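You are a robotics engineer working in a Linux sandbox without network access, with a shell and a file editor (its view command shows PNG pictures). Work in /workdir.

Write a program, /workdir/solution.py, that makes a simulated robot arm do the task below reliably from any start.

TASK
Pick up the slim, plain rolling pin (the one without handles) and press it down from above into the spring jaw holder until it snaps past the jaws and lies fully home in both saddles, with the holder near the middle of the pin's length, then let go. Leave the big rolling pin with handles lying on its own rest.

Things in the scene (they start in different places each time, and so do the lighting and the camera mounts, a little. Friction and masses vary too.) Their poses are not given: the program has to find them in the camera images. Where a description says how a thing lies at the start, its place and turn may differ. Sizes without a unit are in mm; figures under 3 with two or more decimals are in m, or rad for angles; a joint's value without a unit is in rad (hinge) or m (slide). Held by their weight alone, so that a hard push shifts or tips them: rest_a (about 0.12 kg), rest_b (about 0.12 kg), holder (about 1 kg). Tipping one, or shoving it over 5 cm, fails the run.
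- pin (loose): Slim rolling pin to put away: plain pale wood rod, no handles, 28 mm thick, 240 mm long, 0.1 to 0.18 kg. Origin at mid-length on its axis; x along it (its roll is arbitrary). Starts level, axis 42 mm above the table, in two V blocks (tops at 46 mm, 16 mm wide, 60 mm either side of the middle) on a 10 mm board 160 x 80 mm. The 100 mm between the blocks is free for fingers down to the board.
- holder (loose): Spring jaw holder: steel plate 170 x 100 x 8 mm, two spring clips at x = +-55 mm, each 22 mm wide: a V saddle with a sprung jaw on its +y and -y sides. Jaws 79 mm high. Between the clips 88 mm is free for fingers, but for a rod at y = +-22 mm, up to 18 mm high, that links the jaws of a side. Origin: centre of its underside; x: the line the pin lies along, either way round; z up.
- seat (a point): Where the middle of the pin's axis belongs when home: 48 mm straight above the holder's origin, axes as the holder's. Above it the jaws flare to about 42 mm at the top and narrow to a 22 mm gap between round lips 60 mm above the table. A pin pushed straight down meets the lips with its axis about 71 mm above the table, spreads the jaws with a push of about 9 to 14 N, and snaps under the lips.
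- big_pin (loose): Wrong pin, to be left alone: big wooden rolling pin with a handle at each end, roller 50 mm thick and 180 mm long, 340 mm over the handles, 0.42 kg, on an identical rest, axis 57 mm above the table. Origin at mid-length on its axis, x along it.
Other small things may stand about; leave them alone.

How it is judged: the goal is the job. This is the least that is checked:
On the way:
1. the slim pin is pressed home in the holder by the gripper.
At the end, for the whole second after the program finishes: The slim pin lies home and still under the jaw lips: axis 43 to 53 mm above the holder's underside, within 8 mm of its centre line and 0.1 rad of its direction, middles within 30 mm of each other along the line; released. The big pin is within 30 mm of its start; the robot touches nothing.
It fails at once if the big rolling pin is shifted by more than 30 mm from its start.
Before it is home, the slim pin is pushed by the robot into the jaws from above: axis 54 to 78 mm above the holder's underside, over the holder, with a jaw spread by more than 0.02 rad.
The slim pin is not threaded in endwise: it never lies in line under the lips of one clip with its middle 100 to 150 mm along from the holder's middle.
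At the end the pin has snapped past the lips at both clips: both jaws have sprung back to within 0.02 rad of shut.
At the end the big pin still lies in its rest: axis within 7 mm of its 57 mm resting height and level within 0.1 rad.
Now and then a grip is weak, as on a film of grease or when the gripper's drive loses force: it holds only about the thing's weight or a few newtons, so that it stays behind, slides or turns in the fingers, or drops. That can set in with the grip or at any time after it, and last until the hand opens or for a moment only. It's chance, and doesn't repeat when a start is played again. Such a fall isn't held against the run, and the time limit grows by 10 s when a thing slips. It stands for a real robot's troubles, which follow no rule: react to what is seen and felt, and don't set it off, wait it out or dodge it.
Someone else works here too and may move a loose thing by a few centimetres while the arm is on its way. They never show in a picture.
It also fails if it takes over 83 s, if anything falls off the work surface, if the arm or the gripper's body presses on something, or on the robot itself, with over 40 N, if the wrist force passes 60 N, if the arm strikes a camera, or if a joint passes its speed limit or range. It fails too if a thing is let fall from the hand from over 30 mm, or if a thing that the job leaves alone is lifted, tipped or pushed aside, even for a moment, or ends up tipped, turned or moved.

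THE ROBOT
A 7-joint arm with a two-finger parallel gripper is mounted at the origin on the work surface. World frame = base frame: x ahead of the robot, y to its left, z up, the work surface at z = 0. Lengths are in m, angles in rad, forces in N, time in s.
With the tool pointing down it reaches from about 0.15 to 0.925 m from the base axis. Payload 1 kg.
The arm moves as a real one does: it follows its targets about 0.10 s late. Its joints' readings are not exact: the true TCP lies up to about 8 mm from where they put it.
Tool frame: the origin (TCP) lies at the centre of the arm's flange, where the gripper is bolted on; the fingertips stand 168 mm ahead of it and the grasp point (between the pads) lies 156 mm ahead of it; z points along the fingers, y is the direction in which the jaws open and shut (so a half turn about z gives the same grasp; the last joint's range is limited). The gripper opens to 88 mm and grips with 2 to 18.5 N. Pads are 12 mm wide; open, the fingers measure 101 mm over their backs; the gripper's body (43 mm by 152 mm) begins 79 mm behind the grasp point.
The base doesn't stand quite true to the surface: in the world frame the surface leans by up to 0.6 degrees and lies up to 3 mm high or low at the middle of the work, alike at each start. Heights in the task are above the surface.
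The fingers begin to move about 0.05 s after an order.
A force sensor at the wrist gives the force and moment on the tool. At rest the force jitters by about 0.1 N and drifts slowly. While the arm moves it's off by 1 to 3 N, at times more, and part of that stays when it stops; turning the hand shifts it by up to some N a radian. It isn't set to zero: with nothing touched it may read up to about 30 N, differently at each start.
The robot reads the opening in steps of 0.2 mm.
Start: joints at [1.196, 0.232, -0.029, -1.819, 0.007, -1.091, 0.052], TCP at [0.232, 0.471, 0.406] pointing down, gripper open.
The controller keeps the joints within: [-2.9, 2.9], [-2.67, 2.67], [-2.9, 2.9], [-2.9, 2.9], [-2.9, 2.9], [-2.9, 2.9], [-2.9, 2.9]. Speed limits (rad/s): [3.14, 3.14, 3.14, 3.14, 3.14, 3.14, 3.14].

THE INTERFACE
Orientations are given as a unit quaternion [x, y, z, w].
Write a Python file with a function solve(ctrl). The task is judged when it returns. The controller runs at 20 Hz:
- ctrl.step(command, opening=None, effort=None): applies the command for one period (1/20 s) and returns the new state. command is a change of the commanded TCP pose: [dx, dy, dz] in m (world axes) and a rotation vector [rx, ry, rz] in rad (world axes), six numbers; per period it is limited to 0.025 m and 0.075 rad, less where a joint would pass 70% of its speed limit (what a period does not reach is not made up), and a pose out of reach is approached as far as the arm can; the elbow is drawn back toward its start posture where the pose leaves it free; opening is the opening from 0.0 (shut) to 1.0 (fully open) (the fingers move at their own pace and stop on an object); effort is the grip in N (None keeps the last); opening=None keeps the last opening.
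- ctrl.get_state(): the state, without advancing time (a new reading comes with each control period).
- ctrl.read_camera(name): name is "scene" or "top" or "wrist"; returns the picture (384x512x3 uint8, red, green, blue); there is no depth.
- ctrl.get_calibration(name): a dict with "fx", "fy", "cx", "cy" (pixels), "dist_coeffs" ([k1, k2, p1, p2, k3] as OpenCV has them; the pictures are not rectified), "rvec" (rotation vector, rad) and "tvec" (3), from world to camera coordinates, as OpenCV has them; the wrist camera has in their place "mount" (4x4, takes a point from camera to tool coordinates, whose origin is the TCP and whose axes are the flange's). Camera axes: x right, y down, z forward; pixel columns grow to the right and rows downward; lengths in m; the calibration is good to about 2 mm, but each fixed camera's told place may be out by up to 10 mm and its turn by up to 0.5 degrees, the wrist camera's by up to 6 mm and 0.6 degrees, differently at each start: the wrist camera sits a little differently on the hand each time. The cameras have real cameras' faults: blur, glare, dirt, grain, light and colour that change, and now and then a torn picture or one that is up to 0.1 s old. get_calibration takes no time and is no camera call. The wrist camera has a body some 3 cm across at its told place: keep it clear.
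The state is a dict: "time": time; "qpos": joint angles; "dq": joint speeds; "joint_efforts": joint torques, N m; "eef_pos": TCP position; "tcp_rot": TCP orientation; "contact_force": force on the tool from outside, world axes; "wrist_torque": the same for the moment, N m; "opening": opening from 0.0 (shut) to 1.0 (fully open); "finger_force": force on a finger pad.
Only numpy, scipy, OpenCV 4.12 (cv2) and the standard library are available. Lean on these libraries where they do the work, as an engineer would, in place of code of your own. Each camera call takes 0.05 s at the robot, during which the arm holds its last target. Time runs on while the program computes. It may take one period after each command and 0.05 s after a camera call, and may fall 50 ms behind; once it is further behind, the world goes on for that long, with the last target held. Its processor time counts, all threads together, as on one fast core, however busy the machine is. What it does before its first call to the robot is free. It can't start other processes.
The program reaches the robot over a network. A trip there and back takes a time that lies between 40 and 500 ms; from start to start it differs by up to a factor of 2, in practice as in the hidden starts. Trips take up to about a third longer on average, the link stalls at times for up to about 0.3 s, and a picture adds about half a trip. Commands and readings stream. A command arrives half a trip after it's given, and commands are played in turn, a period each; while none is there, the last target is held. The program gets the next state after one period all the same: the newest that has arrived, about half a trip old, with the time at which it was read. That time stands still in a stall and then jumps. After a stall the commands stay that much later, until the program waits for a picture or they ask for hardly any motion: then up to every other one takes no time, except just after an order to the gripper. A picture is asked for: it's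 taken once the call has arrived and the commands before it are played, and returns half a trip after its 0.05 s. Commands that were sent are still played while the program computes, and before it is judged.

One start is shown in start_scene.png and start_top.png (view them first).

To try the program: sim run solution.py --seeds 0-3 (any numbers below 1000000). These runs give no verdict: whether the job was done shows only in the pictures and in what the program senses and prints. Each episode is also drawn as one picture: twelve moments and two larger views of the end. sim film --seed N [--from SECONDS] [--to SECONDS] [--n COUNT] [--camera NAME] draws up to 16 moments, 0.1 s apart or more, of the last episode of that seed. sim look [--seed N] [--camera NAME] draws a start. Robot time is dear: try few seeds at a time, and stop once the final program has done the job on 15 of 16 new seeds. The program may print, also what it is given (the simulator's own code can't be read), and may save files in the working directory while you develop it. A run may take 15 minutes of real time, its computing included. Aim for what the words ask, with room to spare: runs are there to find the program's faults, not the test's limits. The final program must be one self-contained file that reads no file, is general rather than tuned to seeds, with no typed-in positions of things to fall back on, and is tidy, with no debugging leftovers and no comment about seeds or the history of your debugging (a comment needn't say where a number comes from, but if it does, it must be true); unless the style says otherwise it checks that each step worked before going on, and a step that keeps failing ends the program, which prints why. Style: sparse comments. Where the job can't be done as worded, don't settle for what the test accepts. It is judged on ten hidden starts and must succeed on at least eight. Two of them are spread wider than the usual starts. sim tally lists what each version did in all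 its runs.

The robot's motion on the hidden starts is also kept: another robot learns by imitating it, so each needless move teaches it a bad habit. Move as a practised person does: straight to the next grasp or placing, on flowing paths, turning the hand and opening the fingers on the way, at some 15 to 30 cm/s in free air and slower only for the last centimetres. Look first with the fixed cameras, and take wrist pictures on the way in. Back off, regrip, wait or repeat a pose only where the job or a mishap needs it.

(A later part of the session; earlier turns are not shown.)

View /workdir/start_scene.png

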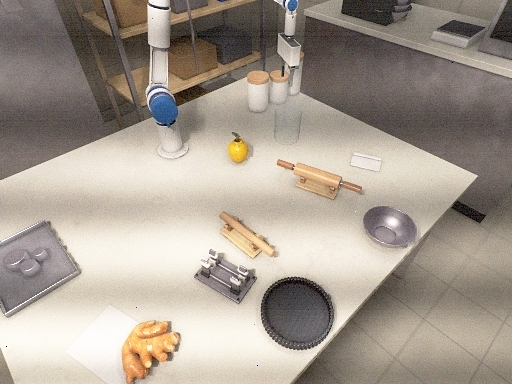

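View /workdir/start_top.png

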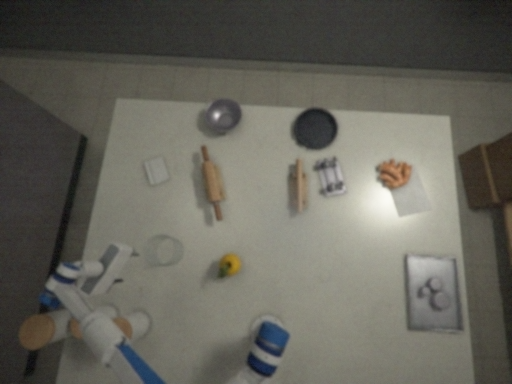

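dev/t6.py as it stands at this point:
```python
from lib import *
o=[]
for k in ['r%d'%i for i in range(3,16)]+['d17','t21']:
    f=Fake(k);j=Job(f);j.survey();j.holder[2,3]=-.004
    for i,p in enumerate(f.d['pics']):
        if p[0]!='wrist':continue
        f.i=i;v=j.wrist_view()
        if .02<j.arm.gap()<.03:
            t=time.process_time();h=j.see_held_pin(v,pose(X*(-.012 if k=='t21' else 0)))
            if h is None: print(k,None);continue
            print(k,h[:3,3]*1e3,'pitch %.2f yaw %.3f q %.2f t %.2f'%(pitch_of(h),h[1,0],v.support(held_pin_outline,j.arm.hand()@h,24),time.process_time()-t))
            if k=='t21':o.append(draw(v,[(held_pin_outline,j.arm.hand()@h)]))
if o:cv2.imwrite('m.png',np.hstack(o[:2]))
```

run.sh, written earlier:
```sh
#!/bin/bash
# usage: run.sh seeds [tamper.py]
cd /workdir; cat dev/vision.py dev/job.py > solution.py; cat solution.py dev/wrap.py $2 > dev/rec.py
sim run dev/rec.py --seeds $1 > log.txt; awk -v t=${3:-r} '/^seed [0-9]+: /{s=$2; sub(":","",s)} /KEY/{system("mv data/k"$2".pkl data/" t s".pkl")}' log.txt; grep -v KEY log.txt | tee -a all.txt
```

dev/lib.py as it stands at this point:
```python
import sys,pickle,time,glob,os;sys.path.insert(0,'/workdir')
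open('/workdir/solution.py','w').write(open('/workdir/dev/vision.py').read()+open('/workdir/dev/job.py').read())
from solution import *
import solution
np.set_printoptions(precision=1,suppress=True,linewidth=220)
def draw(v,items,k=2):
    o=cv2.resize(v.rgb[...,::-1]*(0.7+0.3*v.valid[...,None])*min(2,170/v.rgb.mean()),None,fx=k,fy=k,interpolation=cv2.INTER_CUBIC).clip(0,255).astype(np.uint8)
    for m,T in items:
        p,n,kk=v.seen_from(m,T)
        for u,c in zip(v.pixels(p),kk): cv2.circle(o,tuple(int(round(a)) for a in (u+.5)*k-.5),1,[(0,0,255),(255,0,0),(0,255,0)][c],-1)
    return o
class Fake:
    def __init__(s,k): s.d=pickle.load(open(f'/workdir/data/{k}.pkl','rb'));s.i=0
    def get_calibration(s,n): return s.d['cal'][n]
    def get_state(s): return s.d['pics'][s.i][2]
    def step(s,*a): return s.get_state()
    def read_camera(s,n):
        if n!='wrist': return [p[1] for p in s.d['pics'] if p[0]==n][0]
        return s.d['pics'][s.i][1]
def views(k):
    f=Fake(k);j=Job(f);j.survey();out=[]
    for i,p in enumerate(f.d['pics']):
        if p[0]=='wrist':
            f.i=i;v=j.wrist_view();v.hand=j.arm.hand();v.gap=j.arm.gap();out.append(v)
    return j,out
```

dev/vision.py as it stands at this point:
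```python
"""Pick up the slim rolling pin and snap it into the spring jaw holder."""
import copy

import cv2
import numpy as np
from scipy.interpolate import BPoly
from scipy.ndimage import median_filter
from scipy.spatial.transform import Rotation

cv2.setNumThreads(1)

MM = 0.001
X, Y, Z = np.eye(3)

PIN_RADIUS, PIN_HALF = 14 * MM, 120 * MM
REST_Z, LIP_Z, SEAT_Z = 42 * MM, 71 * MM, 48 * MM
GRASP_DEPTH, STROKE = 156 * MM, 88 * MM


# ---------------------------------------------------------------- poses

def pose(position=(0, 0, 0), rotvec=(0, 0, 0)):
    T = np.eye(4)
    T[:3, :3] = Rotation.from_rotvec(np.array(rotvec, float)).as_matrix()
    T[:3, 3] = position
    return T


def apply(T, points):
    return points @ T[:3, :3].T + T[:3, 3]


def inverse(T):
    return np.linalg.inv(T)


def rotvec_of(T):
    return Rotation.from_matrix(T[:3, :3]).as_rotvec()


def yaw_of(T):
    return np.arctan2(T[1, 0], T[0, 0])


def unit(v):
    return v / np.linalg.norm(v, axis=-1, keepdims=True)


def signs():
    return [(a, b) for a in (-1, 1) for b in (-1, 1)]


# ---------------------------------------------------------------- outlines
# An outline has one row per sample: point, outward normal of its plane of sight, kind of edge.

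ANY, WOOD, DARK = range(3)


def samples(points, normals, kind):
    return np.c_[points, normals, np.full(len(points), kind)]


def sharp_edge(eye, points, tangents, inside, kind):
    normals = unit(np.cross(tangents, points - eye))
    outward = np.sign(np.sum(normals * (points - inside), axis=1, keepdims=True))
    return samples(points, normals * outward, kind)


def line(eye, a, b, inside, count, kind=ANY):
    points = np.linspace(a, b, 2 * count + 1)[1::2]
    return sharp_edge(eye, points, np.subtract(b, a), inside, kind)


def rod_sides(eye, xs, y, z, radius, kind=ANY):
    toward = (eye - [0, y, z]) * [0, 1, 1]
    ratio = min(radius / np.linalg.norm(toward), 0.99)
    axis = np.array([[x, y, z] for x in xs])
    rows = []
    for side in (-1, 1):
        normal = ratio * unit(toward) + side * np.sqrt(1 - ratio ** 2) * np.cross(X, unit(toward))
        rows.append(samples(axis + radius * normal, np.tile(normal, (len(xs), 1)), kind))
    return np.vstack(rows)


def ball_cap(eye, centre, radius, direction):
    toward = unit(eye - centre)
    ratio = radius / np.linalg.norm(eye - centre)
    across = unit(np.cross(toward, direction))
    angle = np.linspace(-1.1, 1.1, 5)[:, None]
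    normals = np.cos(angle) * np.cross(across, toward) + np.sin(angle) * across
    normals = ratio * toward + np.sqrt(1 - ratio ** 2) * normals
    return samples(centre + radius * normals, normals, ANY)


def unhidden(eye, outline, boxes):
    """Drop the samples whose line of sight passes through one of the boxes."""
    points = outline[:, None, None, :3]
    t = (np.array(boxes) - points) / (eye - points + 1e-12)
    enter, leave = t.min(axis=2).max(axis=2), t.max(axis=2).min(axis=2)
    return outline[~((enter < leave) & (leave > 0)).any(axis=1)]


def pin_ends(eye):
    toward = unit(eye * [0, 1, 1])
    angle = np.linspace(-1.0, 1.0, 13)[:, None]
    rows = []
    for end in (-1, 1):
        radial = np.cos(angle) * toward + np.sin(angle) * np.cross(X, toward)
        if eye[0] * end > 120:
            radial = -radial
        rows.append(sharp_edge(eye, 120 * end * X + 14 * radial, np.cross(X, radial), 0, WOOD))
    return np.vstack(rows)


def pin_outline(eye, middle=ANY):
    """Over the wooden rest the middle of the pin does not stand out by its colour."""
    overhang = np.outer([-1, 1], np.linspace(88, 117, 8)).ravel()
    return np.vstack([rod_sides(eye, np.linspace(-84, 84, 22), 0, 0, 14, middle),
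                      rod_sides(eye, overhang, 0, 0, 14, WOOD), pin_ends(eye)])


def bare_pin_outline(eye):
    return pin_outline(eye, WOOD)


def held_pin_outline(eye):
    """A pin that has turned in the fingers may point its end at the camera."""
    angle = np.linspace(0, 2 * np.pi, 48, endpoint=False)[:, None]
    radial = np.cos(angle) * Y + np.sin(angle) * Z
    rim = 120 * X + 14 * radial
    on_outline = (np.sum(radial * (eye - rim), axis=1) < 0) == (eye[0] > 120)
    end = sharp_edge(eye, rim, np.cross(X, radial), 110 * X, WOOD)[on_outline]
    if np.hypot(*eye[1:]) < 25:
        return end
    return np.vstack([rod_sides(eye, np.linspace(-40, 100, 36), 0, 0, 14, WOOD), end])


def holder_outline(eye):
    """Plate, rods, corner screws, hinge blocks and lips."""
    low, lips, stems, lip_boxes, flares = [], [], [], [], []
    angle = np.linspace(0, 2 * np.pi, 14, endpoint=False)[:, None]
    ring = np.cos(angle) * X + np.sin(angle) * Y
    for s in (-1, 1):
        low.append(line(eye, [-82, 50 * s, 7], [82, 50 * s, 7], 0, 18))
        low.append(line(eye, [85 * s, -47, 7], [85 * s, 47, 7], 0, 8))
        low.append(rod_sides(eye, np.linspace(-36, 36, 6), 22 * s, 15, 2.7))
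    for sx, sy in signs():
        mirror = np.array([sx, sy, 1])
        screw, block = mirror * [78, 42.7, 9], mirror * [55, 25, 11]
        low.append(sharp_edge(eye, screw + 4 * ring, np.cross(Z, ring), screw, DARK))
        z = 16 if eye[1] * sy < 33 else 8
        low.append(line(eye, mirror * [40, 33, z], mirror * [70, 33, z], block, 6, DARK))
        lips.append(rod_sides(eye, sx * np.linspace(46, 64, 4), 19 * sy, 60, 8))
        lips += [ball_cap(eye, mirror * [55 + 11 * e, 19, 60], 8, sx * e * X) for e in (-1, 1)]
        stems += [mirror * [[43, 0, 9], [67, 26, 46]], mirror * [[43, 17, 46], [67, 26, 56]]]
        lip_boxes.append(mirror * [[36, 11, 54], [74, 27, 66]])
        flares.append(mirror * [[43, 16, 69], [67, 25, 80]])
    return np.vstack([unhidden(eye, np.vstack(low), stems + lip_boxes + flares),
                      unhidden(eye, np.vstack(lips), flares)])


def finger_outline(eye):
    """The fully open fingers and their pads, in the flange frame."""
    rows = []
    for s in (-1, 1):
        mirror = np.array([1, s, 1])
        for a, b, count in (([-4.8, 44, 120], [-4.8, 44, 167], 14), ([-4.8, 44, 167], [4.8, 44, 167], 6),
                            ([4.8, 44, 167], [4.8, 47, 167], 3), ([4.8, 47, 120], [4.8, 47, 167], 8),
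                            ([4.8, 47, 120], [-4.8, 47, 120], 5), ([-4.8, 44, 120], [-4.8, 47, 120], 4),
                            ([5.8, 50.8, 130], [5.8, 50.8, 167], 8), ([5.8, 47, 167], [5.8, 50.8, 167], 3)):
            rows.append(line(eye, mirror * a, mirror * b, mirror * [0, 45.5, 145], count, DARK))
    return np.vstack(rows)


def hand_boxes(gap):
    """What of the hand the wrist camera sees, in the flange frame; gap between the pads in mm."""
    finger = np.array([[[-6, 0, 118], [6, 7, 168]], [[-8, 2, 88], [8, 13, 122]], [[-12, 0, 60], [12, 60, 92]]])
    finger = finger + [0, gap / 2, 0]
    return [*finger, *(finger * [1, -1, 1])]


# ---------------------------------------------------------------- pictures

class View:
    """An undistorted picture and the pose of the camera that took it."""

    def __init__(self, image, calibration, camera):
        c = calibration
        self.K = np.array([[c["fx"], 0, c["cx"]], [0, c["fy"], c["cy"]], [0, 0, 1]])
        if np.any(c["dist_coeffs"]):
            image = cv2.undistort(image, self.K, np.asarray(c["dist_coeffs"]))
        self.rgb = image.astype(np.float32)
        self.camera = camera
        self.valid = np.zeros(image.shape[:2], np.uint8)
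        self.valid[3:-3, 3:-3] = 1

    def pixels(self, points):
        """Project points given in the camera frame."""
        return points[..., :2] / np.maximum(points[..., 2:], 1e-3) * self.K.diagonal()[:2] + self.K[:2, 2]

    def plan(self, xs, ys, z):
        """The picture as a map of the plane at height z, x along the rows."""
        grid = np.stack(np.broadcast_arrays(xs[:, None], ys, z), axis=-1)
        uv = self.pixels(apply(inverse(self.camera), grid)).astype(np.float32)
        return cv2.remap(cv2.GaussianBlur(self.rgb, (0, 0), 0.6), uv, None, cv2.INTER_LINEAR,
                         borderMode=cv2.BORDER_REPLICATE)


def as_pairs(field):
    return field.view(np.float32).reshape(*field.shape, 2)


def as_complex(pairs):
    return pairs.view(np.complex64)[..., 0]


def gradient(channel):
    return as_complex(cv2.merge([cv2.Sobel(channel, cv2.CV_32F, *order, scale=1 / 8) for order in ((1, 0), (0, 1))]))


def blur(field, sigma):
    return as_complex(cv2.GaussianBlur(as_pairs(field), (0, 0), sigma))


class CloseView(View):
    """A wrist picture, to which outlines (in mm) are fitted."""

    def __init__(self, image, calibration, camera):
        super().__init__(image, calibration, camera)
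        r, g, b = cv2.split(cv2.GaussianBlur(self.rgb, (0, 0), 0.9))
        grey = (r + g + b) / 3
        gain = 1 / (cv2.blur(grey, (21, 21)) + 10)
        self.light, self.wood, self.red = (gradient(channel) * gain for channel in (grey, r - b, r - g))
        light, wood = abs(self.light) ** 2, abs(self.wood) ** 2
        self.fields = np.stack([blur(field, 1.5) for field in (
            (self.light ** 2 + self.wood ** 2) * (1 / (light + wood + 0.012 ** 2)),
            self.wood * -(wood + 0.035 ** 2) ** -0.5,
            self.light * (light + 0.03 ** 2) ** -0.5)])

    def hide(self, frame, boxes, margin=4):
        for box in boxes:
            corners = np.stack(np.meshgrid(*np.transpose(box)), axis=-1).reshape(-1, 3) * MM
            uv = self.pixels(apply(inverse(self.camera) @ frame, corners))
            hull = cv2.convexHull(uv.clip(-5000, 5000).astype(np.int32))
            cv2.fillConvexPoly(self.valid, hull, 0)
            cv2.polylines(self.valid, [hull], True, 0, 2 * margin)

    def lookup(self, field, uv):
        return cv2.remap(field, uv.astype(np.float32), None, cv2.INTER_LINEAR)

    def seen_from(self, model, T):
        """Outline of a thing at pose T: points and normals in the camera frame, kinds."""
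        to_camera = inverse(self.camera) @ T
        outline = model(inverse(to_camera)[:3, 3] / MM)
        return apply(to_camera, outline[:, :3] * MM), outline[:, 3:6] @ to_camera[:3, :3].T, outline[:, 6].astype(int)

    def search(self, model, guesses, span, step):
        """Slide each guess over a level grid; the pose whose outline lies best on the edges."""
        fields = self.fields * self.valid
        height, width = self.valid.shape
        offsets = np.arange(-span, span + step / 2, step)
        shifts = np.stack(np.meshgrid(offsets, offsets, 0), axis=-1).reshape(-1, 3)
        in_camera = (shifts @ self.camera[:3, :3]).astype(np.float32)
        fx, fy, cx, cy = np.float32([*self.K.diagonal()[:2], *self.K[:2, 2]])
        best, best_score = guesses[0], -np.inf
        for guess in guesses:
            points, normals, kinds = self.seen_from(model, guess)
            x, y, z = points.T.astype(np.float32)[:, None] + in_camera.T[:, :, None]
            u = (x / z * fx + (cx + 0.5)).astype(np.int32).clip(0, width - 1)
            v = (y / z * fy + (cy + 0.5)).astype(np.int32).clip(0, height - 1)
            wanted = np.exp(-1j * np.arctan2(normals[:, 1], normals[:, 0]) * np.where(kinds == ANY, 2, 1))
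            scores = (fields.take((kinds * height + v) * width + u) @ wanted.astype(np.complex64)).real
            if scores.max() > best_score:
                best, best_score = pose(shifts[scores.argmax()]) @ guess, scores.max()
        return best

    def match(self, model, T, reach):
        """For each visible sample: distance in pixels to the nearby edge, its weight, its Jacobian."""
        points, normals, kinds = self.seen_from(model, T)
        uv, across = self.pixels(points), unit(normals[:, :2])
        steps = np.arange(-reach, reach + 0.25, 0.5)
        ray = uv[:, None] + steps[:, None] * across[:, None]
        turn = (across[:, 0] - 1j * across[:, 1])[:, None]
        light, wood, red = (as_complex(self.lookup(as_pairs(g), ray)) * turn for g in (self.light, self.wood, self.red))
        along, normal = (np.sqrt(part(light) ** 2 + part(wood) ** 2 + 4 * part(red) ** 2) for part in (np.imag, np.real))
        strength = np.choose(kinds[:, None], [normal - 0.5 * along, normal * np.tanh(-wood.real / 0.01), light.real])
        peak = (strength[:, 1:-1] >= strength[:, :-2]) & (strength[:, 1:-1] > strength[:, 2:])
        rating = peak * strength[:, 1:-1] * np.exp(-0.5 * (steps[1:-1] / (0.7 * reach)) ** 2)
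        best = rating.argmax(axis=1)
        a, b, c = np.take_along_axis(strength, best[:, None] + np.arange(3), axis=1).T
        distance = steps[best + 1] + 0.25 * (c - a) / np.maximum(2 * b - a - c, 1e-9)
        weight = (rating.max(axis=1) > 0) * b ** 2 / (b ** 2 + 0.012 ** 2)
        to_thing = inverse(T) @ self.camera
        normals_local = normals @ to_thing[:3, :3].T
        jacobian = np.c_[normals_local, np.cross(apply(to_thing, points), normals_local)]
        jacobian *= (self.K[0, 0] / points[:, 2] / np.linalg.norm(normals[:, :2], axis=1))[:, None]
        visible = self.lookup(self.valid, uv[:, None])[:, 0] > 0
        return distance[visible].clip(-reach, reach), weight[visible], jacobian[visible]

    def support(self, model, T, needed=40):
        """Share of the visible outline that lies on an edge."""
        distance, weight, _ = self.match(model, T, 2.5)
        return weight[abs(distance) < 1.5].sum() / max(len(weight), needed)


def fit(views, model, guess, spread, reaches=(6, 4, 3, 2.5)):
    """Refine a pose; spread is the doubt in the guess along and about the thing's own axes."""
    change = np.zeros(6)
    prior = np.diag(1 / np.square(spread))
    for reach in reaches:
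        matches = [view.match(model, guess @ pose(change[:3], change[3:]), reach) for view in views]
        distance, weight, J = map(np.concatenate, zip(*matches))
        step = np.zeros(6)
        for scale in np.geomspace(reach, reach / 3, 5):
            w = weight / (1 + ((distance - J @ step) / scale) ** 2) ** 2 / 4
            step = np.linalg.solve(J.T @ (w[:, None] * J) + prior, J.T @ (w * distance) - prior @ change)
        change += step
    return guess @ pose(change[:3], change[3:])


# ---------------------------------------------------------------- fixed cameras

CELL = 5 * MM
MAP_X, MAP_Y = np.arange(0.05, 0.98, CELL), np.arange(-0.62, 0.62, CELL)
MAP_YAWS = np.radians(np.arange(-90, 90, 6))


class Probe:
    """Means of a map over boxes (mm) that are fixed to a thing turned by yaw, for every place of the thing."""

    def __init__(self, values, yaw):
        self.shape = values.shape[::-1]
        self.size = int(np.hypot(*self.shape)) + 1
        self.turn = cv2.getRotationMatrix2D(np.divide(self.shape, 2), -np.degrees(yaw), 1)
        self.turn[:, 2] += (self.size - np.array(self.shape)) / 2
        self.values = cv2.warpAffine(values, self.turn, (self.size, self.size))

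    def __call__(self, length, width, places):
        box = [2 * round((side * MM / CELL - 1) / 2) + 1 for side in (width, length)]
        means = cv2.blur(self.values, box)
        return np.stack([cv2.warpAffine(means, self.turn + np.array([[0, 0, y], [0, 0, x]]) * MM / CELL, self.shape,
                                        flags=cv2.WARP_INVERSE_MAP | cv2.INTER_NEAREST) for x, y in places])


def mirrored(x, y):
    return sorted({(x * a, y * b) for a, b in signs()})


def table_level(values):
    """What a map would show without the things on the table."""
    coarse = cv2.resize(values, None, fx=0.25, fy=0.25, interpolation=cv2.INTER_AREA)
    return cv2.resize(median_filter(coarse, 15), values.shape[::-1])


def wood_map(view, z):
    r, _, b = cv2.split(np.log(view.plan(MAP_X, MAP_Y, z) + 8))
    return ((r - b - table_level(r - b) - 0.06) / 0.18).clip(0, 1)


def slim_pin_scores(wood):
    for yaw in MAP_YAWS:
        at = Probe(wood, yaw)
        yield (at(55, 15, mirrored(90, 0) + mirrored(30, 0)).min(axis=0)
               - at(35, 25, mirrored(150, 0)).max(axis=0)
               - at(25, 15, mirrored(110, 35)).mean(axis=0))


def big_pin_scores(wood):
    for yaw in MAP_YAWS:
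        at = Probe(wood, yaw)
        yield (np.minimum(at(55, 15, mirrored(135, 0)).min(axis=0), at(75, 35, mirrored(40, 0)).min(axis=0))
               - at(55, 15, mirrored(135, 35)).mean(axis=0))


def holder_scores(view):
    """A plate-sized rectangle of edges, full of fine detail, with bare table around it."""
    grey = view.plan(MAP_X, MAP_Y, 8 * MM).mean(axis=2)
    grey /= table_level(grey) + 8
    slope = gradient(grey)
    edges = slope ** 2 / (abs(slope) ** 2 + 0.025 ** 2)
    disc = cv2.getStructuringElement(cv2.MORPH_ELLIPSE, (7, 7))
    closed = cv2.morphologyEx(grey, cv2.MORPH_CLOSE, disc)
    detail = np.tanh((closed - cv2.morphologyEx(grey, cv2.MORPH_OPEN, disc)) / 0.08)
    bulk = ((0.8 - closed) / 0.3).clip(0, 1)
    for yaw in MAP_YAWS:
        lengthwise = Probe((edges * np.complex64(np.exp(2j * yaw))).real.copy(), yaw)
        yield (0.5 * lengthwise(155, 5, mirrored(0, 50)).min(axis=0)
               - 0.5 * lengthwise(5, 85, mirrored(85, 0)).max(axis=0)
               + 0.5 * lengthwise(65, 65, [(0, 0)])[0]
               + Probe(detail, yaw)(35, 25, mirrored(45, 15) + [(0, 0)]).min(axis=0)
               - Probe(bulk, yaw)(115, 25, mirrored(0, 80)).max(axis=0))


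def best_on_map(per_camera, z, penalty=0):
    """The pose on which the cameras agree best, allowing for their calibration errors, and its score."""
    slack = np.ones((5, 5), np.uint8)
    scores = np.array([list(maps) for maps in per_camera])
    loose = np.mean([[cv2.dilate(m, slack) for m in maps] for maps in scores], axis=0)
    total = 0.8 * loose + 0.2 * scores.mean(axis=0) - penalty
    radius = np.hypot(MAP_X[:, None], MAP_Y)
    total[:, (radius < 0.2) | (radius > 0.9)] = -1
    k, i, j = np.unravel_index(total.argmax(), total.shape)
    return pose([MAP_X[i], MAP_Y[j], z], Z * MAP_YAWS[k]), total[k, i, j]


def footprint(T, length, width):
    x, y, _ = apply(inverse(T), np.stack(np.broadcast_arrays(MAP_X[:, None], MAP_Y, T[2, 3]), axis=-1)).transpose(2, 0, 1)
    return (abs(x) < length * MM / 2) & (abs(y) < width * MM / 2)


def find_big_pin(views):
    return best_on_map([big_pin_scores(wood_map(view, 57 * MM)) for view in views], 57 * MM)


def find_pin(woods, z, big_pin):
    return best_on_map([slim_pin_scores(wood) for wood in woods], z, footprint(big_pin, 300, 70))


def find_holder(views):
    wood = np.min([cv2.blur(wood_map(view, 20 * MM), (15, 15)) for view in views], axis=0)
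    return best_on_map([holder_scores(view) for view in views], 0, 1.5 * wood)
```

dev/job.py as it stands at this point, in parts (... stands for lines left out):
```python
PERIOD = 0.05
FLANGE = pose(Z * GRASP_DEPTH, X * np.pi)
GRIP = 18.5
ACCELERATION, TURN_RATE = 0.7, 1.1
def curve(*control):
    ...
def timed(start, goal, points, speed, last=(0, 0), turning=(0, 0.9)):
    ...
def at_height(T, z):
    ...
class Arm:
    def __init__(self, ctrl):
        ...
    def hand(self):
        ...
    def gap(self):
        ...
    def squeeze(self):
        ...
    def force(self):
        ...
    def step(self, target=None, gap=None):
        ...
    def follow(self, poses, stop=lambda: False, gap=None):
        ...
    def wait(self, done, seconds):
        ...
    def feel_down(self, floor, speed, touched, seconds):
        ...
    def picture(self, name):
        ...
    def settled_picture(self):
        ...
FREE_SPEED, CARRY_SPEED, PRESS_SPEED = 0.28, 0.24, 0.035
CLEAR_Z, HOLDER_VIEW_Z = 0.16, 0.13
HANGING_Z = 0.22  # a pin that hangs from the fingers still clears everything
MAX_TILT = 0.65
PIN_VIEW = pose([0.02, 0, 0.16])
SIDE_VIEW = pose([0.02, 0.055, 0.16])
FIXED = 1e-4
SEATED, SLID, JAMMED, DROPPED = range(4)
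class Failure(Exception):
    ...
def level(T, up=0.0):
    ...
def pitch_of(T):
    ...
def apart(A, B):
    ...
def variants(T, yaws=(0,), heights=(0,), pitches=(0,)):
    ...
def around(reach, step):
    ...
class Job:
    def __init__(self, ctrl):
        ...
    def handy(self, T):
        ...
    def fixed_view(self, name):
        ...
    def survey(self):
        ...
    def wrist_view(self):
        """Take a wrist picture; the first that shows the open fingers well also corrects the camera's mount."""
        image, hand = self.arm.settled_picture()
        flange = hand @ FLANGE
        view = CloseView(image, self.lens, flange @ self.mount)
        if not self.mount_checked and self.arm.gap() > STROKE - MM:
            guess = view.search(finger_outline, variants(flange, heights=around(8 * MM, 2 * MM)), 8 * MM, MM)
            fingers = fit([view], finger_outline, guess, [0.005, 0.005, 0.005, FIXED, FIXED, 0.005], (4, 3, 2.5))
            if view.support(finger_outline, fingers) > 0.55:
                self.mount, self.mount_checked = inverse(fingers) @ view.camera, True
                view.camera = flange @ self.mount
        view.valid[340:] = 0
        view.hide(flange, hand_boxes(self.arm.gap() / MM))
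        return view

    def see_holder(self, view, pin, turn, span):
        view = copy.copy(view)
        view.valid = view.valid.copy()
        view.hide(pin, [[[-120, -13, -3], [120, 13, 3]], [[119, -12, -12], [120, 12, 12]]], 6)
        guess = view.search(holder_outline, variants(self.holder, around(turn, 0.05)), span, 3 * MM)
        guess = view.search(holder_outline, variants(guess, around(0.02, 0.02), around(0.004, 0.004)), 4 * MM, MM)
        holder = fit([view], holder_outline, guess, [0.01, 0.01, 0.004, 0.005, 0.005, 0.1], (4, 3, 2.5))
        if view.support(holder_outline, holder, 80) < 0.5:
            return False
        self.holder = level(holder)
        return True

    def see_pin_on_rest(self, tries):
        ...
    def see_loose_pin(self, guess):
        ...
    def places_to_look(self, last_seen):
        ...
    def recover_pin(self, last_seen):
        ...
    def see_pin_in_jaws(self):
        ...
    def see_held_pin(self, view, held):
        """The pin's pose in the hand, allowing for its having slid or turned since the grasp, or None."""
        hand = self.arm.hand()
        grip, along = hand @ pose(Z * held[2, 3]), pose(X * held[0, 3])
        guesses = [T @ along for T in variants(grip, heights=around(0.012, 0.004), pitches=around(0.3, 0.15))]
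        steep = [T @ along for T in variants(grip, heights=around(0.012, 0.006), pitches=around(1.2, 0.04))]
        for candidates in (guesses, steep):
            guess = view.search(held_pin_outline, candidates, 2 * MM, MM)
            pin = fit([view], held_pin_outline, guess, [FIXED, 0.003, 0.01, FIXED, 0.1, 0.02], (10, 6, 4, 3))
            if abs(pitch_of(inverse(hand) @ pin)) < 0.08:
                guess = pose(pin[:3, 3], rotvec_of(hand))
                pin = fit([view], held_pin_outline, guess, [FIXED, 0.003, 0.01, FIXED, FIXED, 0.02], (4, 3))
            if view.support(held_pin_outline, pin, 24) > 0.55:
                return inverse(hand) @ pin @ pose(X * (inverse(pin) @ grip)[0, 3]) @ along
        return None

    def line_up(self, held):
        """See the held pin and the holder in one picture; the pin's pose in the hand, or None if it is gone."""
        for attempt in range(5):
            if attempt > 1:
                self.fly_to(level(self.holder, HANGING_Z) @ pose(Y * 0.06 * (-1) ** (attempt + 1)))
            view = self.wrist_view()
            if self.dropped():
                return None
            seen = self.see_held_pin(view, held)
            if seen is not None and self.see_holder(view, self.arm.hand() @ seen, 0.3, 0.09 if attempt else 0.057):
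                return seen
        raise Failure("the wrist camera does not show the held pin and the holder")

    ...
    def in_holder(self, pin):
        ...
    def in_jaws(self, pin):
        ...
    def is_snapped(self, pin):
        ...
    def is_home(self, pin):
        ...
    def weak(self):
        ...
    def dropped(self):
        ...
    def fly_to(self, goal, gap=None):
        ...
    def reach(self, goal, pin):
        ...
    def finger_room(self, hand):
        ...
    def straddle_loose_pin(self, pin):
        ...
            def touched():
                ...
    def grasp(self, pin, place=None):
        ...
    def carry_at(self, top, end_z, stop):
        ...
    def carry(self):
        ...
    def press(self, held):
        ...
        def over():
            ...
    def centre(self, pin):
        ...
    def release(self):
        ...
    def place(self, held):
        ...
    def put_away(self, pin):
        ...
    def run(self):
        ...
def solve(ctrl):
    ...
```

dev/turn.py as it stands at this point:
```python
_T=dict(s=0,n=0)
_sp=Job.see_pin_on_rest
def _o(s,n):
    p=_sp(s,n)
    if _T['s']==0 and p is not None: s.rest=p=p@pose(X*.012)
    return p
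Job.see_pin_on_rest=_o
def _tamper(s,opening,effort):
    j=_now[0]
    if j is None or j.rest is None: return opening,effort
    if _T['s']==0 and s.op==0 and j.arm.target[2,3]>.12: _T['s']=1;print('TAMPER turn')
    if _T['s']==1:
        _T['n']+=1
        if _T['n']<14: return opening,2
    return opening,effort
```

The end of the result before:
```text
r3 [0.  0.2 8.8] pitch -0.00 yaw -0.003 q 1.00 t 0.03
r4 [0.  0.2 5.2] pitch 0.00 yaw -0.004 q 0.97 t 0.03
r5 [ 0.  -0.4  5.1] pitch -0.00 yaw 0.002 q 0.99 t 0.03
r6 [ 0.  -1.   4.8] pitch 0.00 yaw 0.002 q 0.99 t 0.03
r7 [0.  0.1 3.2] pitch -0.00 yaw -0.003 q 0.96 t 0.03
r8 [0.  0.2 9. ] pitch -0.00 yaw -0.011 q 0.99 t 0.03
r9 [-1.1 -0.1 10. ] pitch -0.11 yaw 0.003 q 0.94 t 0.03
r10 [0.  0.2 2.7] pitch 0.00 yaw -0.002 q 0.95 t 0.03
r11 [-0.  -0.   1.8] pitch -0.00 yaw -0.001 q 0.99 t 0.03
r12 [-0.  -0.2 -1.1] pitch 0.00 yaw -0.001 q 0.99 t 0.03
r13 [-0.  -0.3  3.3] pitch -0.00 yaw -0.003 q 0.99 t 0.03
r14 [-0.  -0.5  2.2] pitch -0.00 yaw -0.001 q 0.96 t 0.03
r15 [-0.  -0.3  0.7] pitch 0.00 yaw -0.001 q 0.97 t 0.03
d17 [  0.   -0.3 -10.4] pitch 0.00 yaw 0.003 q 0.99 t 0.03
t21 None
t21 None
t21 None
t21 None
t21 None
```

```bash
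cd /workdir; cat > dev/t7.py <<'E'
from lib import *
j,V=views('t21');v=V[1];o=[]
for p in np.arange(-1.2,-.85,.04):
  for z in (-.012,-.006,0):
    g=v.hand@pose(Z*z,Y*p)@pose(X*-.012);T=fit([v],held_pin_outline,g,[FIXED,.003,.01,FIXED,.1,.02],(10,6,4,3));h=inverse(v.hand)@T
    print('%.2f %.3f'%(p,z),'%.2f'%v.support(held_pin_outline,T,24),h[:3,3]*1e3,'%.2f'%pitch_of(h),end=' | ')
  print()
  if len(o)<4 and p>-1.1:o.append(draw(v,[(held_pin_outline,T)],1))
cv2.imwrite('m.png',np.hstack(o))
E
python3 dev/t7.py
```

View /workdir/m.png

```text
-1.20 -0.012 0.00 [ -4.3   0.1 -23.2] -1.20 | -1.20 -0.006 0.00 [ -4.2  -0.  -17.2] -1.20 | -1.20 0.000 0.00 [ -4.8   0.  -11. ] -1.21 | 
-1.16 -0.012 0.17 [ -4.5   1.5 -23.1] -1.15 | -1.16 -0.006 0.00 [ -4.7  -0.  -17. ] -1.16 | -1.16 0.000 0.00 [ -4.7  -0.  -11. ] -1.16 | 
-1.12 -0.012 0.17 [ -5.1   0.7 -22.9] -1.12 | -1.12 -0.006 0.04 [ -5.7   0.  -16.6] -1.13 | -1.12 0.000 0.00 [ -5.1  -0.  -10.9] -1.12 | 
-1.08 -0.012 0.14 [ -6.2   0.1 -22.3] -1.08 | -1.08 -0.006 0.31 [ -5.9   0.2 -16.4] -1.09 | -1.08 0.000 0.45 [ -2.7   0.9 -12.2] -1.12 | 
-1.04 -0.012 0.20 [ -8.6  -0.1 -20.8] -1.01 | -1.04 -0.006 0.13 [ -7.1   0.4 -15.8] -1.05 | -1.04 0.000 0.04 [ -6.1  -0.1 -10.3] -1.04 | 
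-1.00 -0.012 0.21 [ -8.5   0.1 -20.8] -1.00 | -1.00 -0.006 0.08 [ -9.6   0.1 -14.1] -1.04 | -1.00 0.000 0.08 [-8.6  0.5 -8.7] -1.03 | 
-0.96 -0.012 0.16 [ -6.3  -0.8 -22.2] -0.95 | -0.96 -0.006 0.10 [-10.4  -0.7 -13.4] -1.01 | -0.96 0.000 0.13 [-9.3 -0.6 -8.2] -0.99 | 
-0.92 -0.012 0.13 [ -8.2  -0.4 -20.8] -0.95 | -0.92 -0.006 0.15 [ -7.4  -0.3 -15.5] -0.92 | -0.92 0.000 0.18 [ -6.6   0.2 -10.1] -0.94 | 
-0.88 -0.012 0.13 [ -8.9  -0.6 -20.2] -0.90 | -0.88 -0.006 0.17 [ -7.8  -0.1 -15.2] -0.91 | -0.88 0.000 0.17 [-7.6  0.2 -9.3] -0.90 |
```

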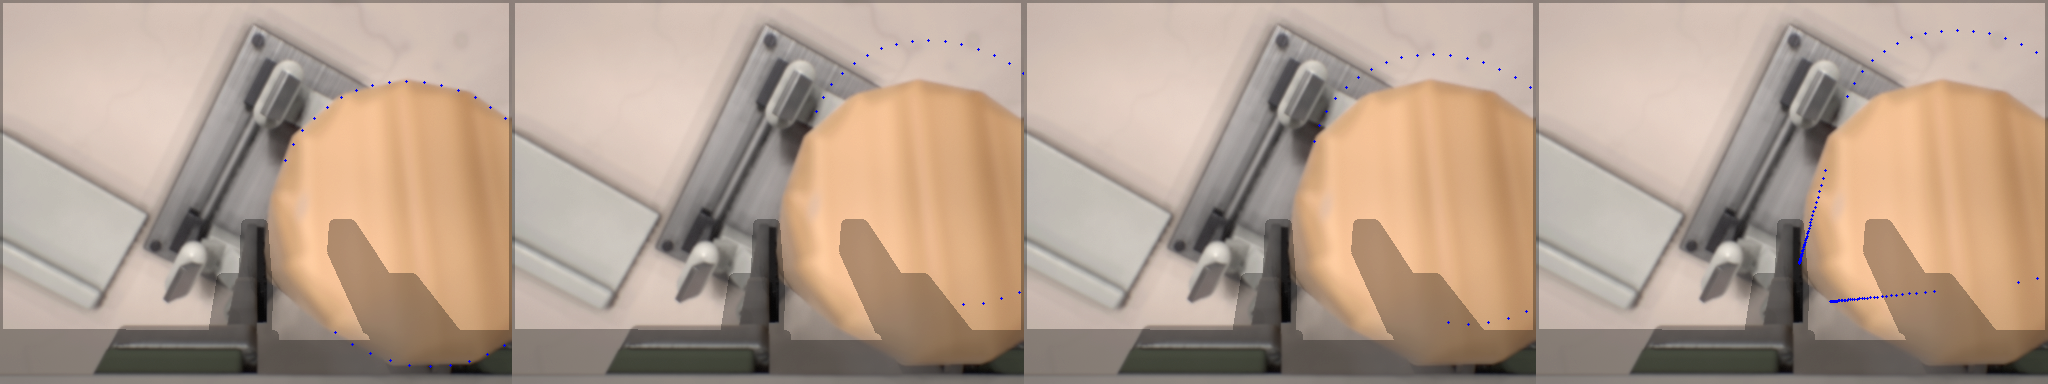

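```bash
cd /workdir; python3 - <<'E'
def rep(x,y):
    global s
    assert x in s,x; s=s.replace(x,y)
s=open('dev/vision.py').read()
a=s.index("def held_pin_outline");b=s.index("def holder_outline")
s=s[:a]+'''def held_pin_outline(eye):
    return rod_sides(eye, np.linspace(-40, 100, 36), 0, 0, 14, WOOD)


def pin_rims():
    return np.array([[x, 14 * np.cos(a), 14 * np.sin(a)] for x in (-120, 120) for a in np.arange(16) * np.pi / 8])


'''+s[b:]
a=s.index("    def hide(self");b=s.index("    def lookup(")
s=s[:a]+'''    def shadow(self, T, points):
        """The image polygon covered by the convex body with these corners (mm) at pose T."""
        uv = self.pixels(apply(inverse(self.camera) @ T, points * MM))
        return cv2.convexHull(uv.clip(-5000, 5000).astype(np.int32))

    def without(self, T, bodies, margin):
        """This view with the convex bodies at pose T masked out."""
        view = copy.copy(self)
        view.valid = self.valid.copy()
        for points in bodies:
            hull = self.shadow(T, points)
            cv2.fillConvexPoly(view.valid, hull, 0)
            cv2.polylines(view.valid, [hull], True, 0, 2 * margin)
        return view

    def most_wood(self, points, guesses):
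        """The guess whose silhouette takes in the most wood and least else, or None if that is not wood."""
        r, _, b = cv2.split(self.rgb[::4, ::4] + 10)
        wood = np.tanh((np.log(r / b) - 0.28) / 0.08) * self.valid[::4, ::4]
        masks = [cv2.fillConvexPoly(np.zeros(wood.shape, np.uint8), self.shadow(T, points) // 4, 1) > 0 for T in guesses]
        best = np.argmax([wood[mask].sum() for mask in masks])
        return guesses[best] if wood[masks[best]].mean() > 0.3 else None

'''+s[b:]
a=s.index("def hand_boxes");b=s.index("# ---------------------------------------------------------------- pictures")
s=s[:a]+'''def hand_bodies(gap):
    """Corners of the boxes round the fingers and their slides, in the flange frame."""
    boxes = ((-6, 6), (0, 7), (118, 168)), ((-8, 8), (2, 13), (88, 122)), ((-12, 12), (0, 60), (60, 92))
    return [(np.array(list(product(*box))) + Y * gap / 2) * [1, side, 1] for box in boxes for side in (-1, 1)]


'''+s[b:]
rep("import copy\n","import copy\nfrom itertools import product\n")
rep('''def signs():
    return [(a, b) for a in (-1, 1) for b in (-1, 1)]


''','');s=s.replace("in signs()","in QUADRANTS");rep("X, Y, Z = np.eye(3)\n","X, Y, Z = np.eye(3)\nQUADRANTS = list(product((-1, 1), repeat=2))\n")
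open('dev/vision.py','w').write(s)
s=open('dev/job.py').read()
rep('''        view.hide(flange, hand_boxes(self.arm.gap() / MM))
        return view
''','''        return view.without(flange, hand_bodies(self.arm.gap() / MM), 4)
''')
a=s.index("        view = copy.copy(view)");b=s.index("        guess = view.search(holder_outline, variants(self.holder")
s=s[:a]+"        view = view.without(pin, [pin_rims()], 3)\n"+s[b:]
a=s.index("        guesses = [T @ along for T");b=s.index("    def line_up(")
s=s[:a]+'''
        def refined(guess):
            pin = fit([view], held_pin_outline, guess, [FIXED, 0.003, 0.01, FIXED, 0.1, 0.02], (10, 6, 4, 3))
            if abs(pitch_of(inverse(hand) @ pin)) < 0.08:
                guess = pose(pin[:3, 3], rotvec_of(hand))
                pin = fit([view], held_pin_outline, guess, [FIXED, 0.003, 0.01, FIXED, FIXED, 0.02], (4, 3))
            if view.support(held_pin_outline, pin) > 0.6:
                return inverse(hand) @ pin @ pose(X * (inverse(pin) @ grip)[0, 3]) @ along
            return None

        guesses = [T @ along for T in variants(grip, heights=around(0.012, 0.004), pitches=around(0.3, 0.15))]
        seen = refined(view.search(held_pin_outline, guesses, 2 * MM, MM))
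        if seen is None:
            guesses = [T @ along for T in variants(grip, heights=(-0.01, -0.005, 0), pitches=around(1.2, 0.03))]
            rough = view.most_wood(pin_rims(), guesses)
            if rough is not None:
                seen = refined(rough)
                if seen is None and abs(pitch_of(rough)) > 0.5:
                    seen = inverse(hand) @ rough
        return seen

'''+s[b:]
open('dev/job.py','w').write(s)
E
sed -i 's/^            print(k,h/            ok=j.see_holder(v,j.arm.hand()@h,.3,.057);print(ok,j.holder[:3,3]*1e3,end=" ");print(k,h/' dev/t6.py; OMP_NUM_THREADS=1 OPENBLAS_NUM_THREADS=1 python3 dev/t6.py
sed -i 's/if _T\[.n.\]<14/if _T["n"]<N/; s/pose(X\*.012)/pose(X*OFF)/' dev/turn.py
(echo "OFF=.012;N=14"; cat dev/turn.py) > dev/turn1.py; (echo "OFF=-.008;N=10"; cat dev/turn.py) > dev/turn2.py
./run.sh 21 dev/turn1.py u | grep -v -e map -e ends; ./run.sh 26 dev/turn2.py u | grep -v -e map -e ends; ./run.sh 24 dev/drop.py e | grep -v -e map -e ends
```

```text
True [401.5 100.8  -1.2] r3 [0.  0.2 8.8] pitch -0.00 yaw -0.003 q 1.00 t 0.16
True [ 568.6 -326.6   -3.1] r4 [0.  0.2 5.2] pitch 0.00 yaw -0.004 q 0.97 t 0.16
True [495.7 333.   -3.7] r5 [ 0.  -0.4  5.1] pitch -0.00 yaw 0.002 q 0.99 t 0.16
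True [472.7 315.6  -4.2] r6 [ 0.  -1.   4.8] pitch 0.00 yaw 0.002 q 0.99 t 0.17
True [591.6 324.1  -1.8] r7 [0.  0.1 3.2] pitch -0.00 yaw -0.003 q 0.96 t 0.16
True [ 544.5 -156.6   -1.4] r8 [0.  0.2 9. ] pitch -0.00 yaw -0.011 q 0.99 t 0.16
True [552.  127.4  -3.7] r9 [-1.1 -0.1 10. ] pitch -0.11 yaw 0.003 q 0.94 t 0.16
True [533.3 277.8  -3.7] r10 [0.  0.2 2.7] pitch 0.00 yaw -0.002 q 0.95 t 0.16
True [ 399.9 -320.    -2.6] r11 [-0.  -0.   1.8] pitch -0.00 yaw -0.001 q 0.99 t 0.17
True [557.3 177.4  -4.6] r12 [-0.  -0.2 -1.1] pitch 0.00 yaw -0.001 q 0.99 t 0.17
True [622.6 223.3  -3.5] r13 [-0.  -0.3  3.3] pitch -0.00 yaw -0.003 q 0.99 t 0.16
True [493.5 -81.8  -3. ] r14 [-0.  -0.5  2.2] pitch -0.00 yaw -0.001 q 0.96 t 0.16
True [ 536.6 -348.4   -0.8] r15 [-0.  -0.3  0.7] pitch 0.00 yaw -0.001 q 0.97 t 0.17
True [ 628.6 -253.8   -1.2] d17 [  0.   -0.3 -10.4] pitch 0.00 yaw 0.003 q 0.99 t 0.18
False [535. 365.  -4.] t21 [ -5.7  -0.  -10.6] pitch -1.08 yaw -0.000 q 0.19 t 0.19
False [535. 365.  -4.] t21 [ -5.7   0.  -10.6] pitch -1.08 yaw -0.000 q 0.15 t 0.18
False [535. 365.  -4.] t21 [ -5.7   0.  -10.6] pitch -1.08 yaw 0.000 q 0.18 t 0.17
False [535. 365.  -4.] t21 [-7.4  1.  -9.7] pitch -1.07 yaw 0.008 q 0.75 t 0.17
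False [535. 365.  -4.] t21 [ -5.3   0.  -15.7] pitch -1.11 yaw -0.000 q 0.18 t 0.17
seed 21: ran (27.82 s, 1.46 s of it while the program computed)
  peaks (forces smoothed over 0.04 s; joint_speed as a share of its limit): {'wrist_N': 14.09, 'joint_speed': 0.25}
  printed:
      5.4 finger_outline    [ 2.9  1.4 -4.8] yaw 0.001 pitch 0.000  q 0.92
      5.4 pin_outline       [ 612.6 -296.9   39.7] yaw -0.681 pitch 0.000  q 0.90
    TAMPER turn
     12.0 held_pin_outline  [-2.  -3.7  1.4] yaw -0.005 pitch -0.312  q 0.08
     12.0 held_pin_outline  [-0.1 -0.9 -9.9] yaw 0.044 pitch -1.086  q 0.45
     12.0 holder_outline    [534.5 347.8  -5.6] yaw -0.259 pitch -0.000  q 0.84
          press 0 stop-seat -2.0 cmd-seat -6.9 Fend 10.7 Fmax 10.7 lat 1.9
     19.1 bare_pin_outline  [531.3 347.8  53.8] yaw -0.268 pitch -0.210  q 0.28
     19.7 bare_pin_outline  [531.  346.9  54.6] yaw -0.283 pitch -0.216  q 0.28
     21.5 bare_pin_outline  [524.4 323.8  36.5] yaw -0.513 pitch -0.038  q 0.84
     23.2 bare_pin_outline  [530.9 323.8  47. ] yaw -0.511 pitch -0.049  q 0.92
     23.2 bare_pin_outline  [530.9 323.8  47. ] yaw -0.511 pitch -0.049  q 0.35
     24.6 bare_pin_outline  [531.  323.9  41.3] yaw -0.524 pitch 0.019  q 0.95
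     26.2 bare_pin_outline  [531.4 324.7  44.1] yaw -0.517 pitch -0.018  q 0.96
     26.2 bare_pin_outline  [531.4 324.7  44.1] yaw -0.517 pitch -0.018  q 0.84
     26.2 holder_outline    [533.6 323.6  -0.9] yaw -0.521 pitch -0.000  q 0.77
          rel [-2.5 -0.1 45.1] yaw 0.003 pitch -0.018
    The pin is home.
seed 21 drawn, picture: /workdir/pics/film_40_21.png
1 run
seed 26: ran (16.52 s, 0.84 s of it while the program computed)
  peaks (forces smoothed over 0.04 s; joint_speed as a share of its limit): {'wrist_N': 19.01, 'joint_speed': 0.55}
  printed:
      4.1 finger_outline    [-4. -0. -4.] yaw 0.000 pitch 0.000  q 0.87
      4.1 pin_outline       [583.5 225.1  37.9] yaw -0.415 pitch -0.000  q 0.94
    TAMPER turn
      9.2 held_pin_outline  [ 3.2 -1.2 -8. ] yaw 0.014 pitch 0.444  q 0.89
      9.2 holder_outline    [ 492.6 -106.8   -4.3] yaw 0.114 pitch 0.000  q 0.90
          press 0 stop-seat -4.1 cmd-seat -8.4 Fend 11.6 Fmax 11.6 lat 4.3
     15.0 bare_pin_outline  [ 502.7 -105.2   44. ] yaw 0.103 pitch 0.012  q 0.96
     15.0 holder_outline    [ 495.2 -106.4   -4.1] yaw 0.110 pitch 0.001  q 0.81
     15.0 bare_pin_outline  [ 502.5 -105.3   44.2] yaw 0.107 pitch 0.004  q 0.96
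          rel [ 7.4  0.3 48.3] yaw -0.003 pitch 0.004
    The pin is home.
seed 26 drawn, picture: /workdir/pics/film_41_26.png
1 run
seed 24: ran (30.93 s, 1.79 s of it while the program computed)
  peaks (forces smoothed over 0.04 s; joint_speed as a share of its limit): {'wrist_N': 18.73, 'joint_speed': 0.24}; upsets: ['holder was moved 35 mm at 7.8 s']
  printed:
      4.2 finger_outline    [ 5.5 -3.2 -0.9] yaw -0.001 pitch 0.000  q 0.90
      4.2 pin_outline       [467.1  81.9  36. ] yaw -0.337 pitch -0.000  q 0.92
    TAMPER drop at 0.95 t=8.4
    The pin slipped from the fingers.
     12.0 bare_pin_outline  [ 482.9 -340.4   61. ] yaw -0.012 pitch 0.007  q 0.99
     13.6 bare_pin_outline  [ 487.9 -337.5   70. ] yaw -0.011 pitch -0.004  q 0.91
     13.6 bare_pin_outline  [ 487.9 -337.5   70. ] yaw -0.011 pitch -0.004  q 0.97
     13.6 holder_outline    [ 445.8 -336.7   -1. ] yaw -0.009 pitch 0.001  q 0.77
          rel [42.  -0.4 71. ] yaw -0.002 pitch -0.004
    The pin slipped from the fingers.
     19.1 bare_pin_outline  [ 483.2 -340.3   61.1] yaw -0.012 pitch 0.010  q 0.99
     20.7 bare_pin_outline  [ 488.1 -337.1   71. ] yaw -0.008 pitch -0.012  q 0.91
     20.7 bare_pin_outline  [ 488.1 -337.1   71. ] yaw -0.008 pitch -0.012  q 0.83
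     20.7 holder_outline    [ 446.2 -336.1   -1.1] yaw -0.008 pitch 0.000  q 0.77
          rel [41.8 -0.6 72.1] yaw -0.000 pitch -0.012
     24.5 held_pin_outline  [18.8  0.1 -2.4] yaw -0.000 pitch -0.000  q 0.91
     24.5 holder_outline    [ 446.2 -336.8   -1.5] yaw -0.013 pitch 0.000  q 0.75
          press 0 stop-seat -0.7 cmd-seat -5.7 Fend 11.8 Fmax 11.8 lat 3.2
     29.4 bare_pin_outline  [ 460.2 -338.7   45.5] yaw -0.019 pitch 0.018  q 0.95
     29.4 holder_outline    [ 448.1 -338.5    0.6] yaw -0.012 pitch -0.000  q 0.72
     29.4 bare_pin_outline  [ 458.6 -338.6   45.6] yaw -0.012 pitch -0.008  q 0.93
          rel [10.5 -0.  45. ] yaw -0.000 pitch -0.008
    The pin is home.
seed 24 drawn, picture: /workdir/pics/film_42_24.png
1 run
```

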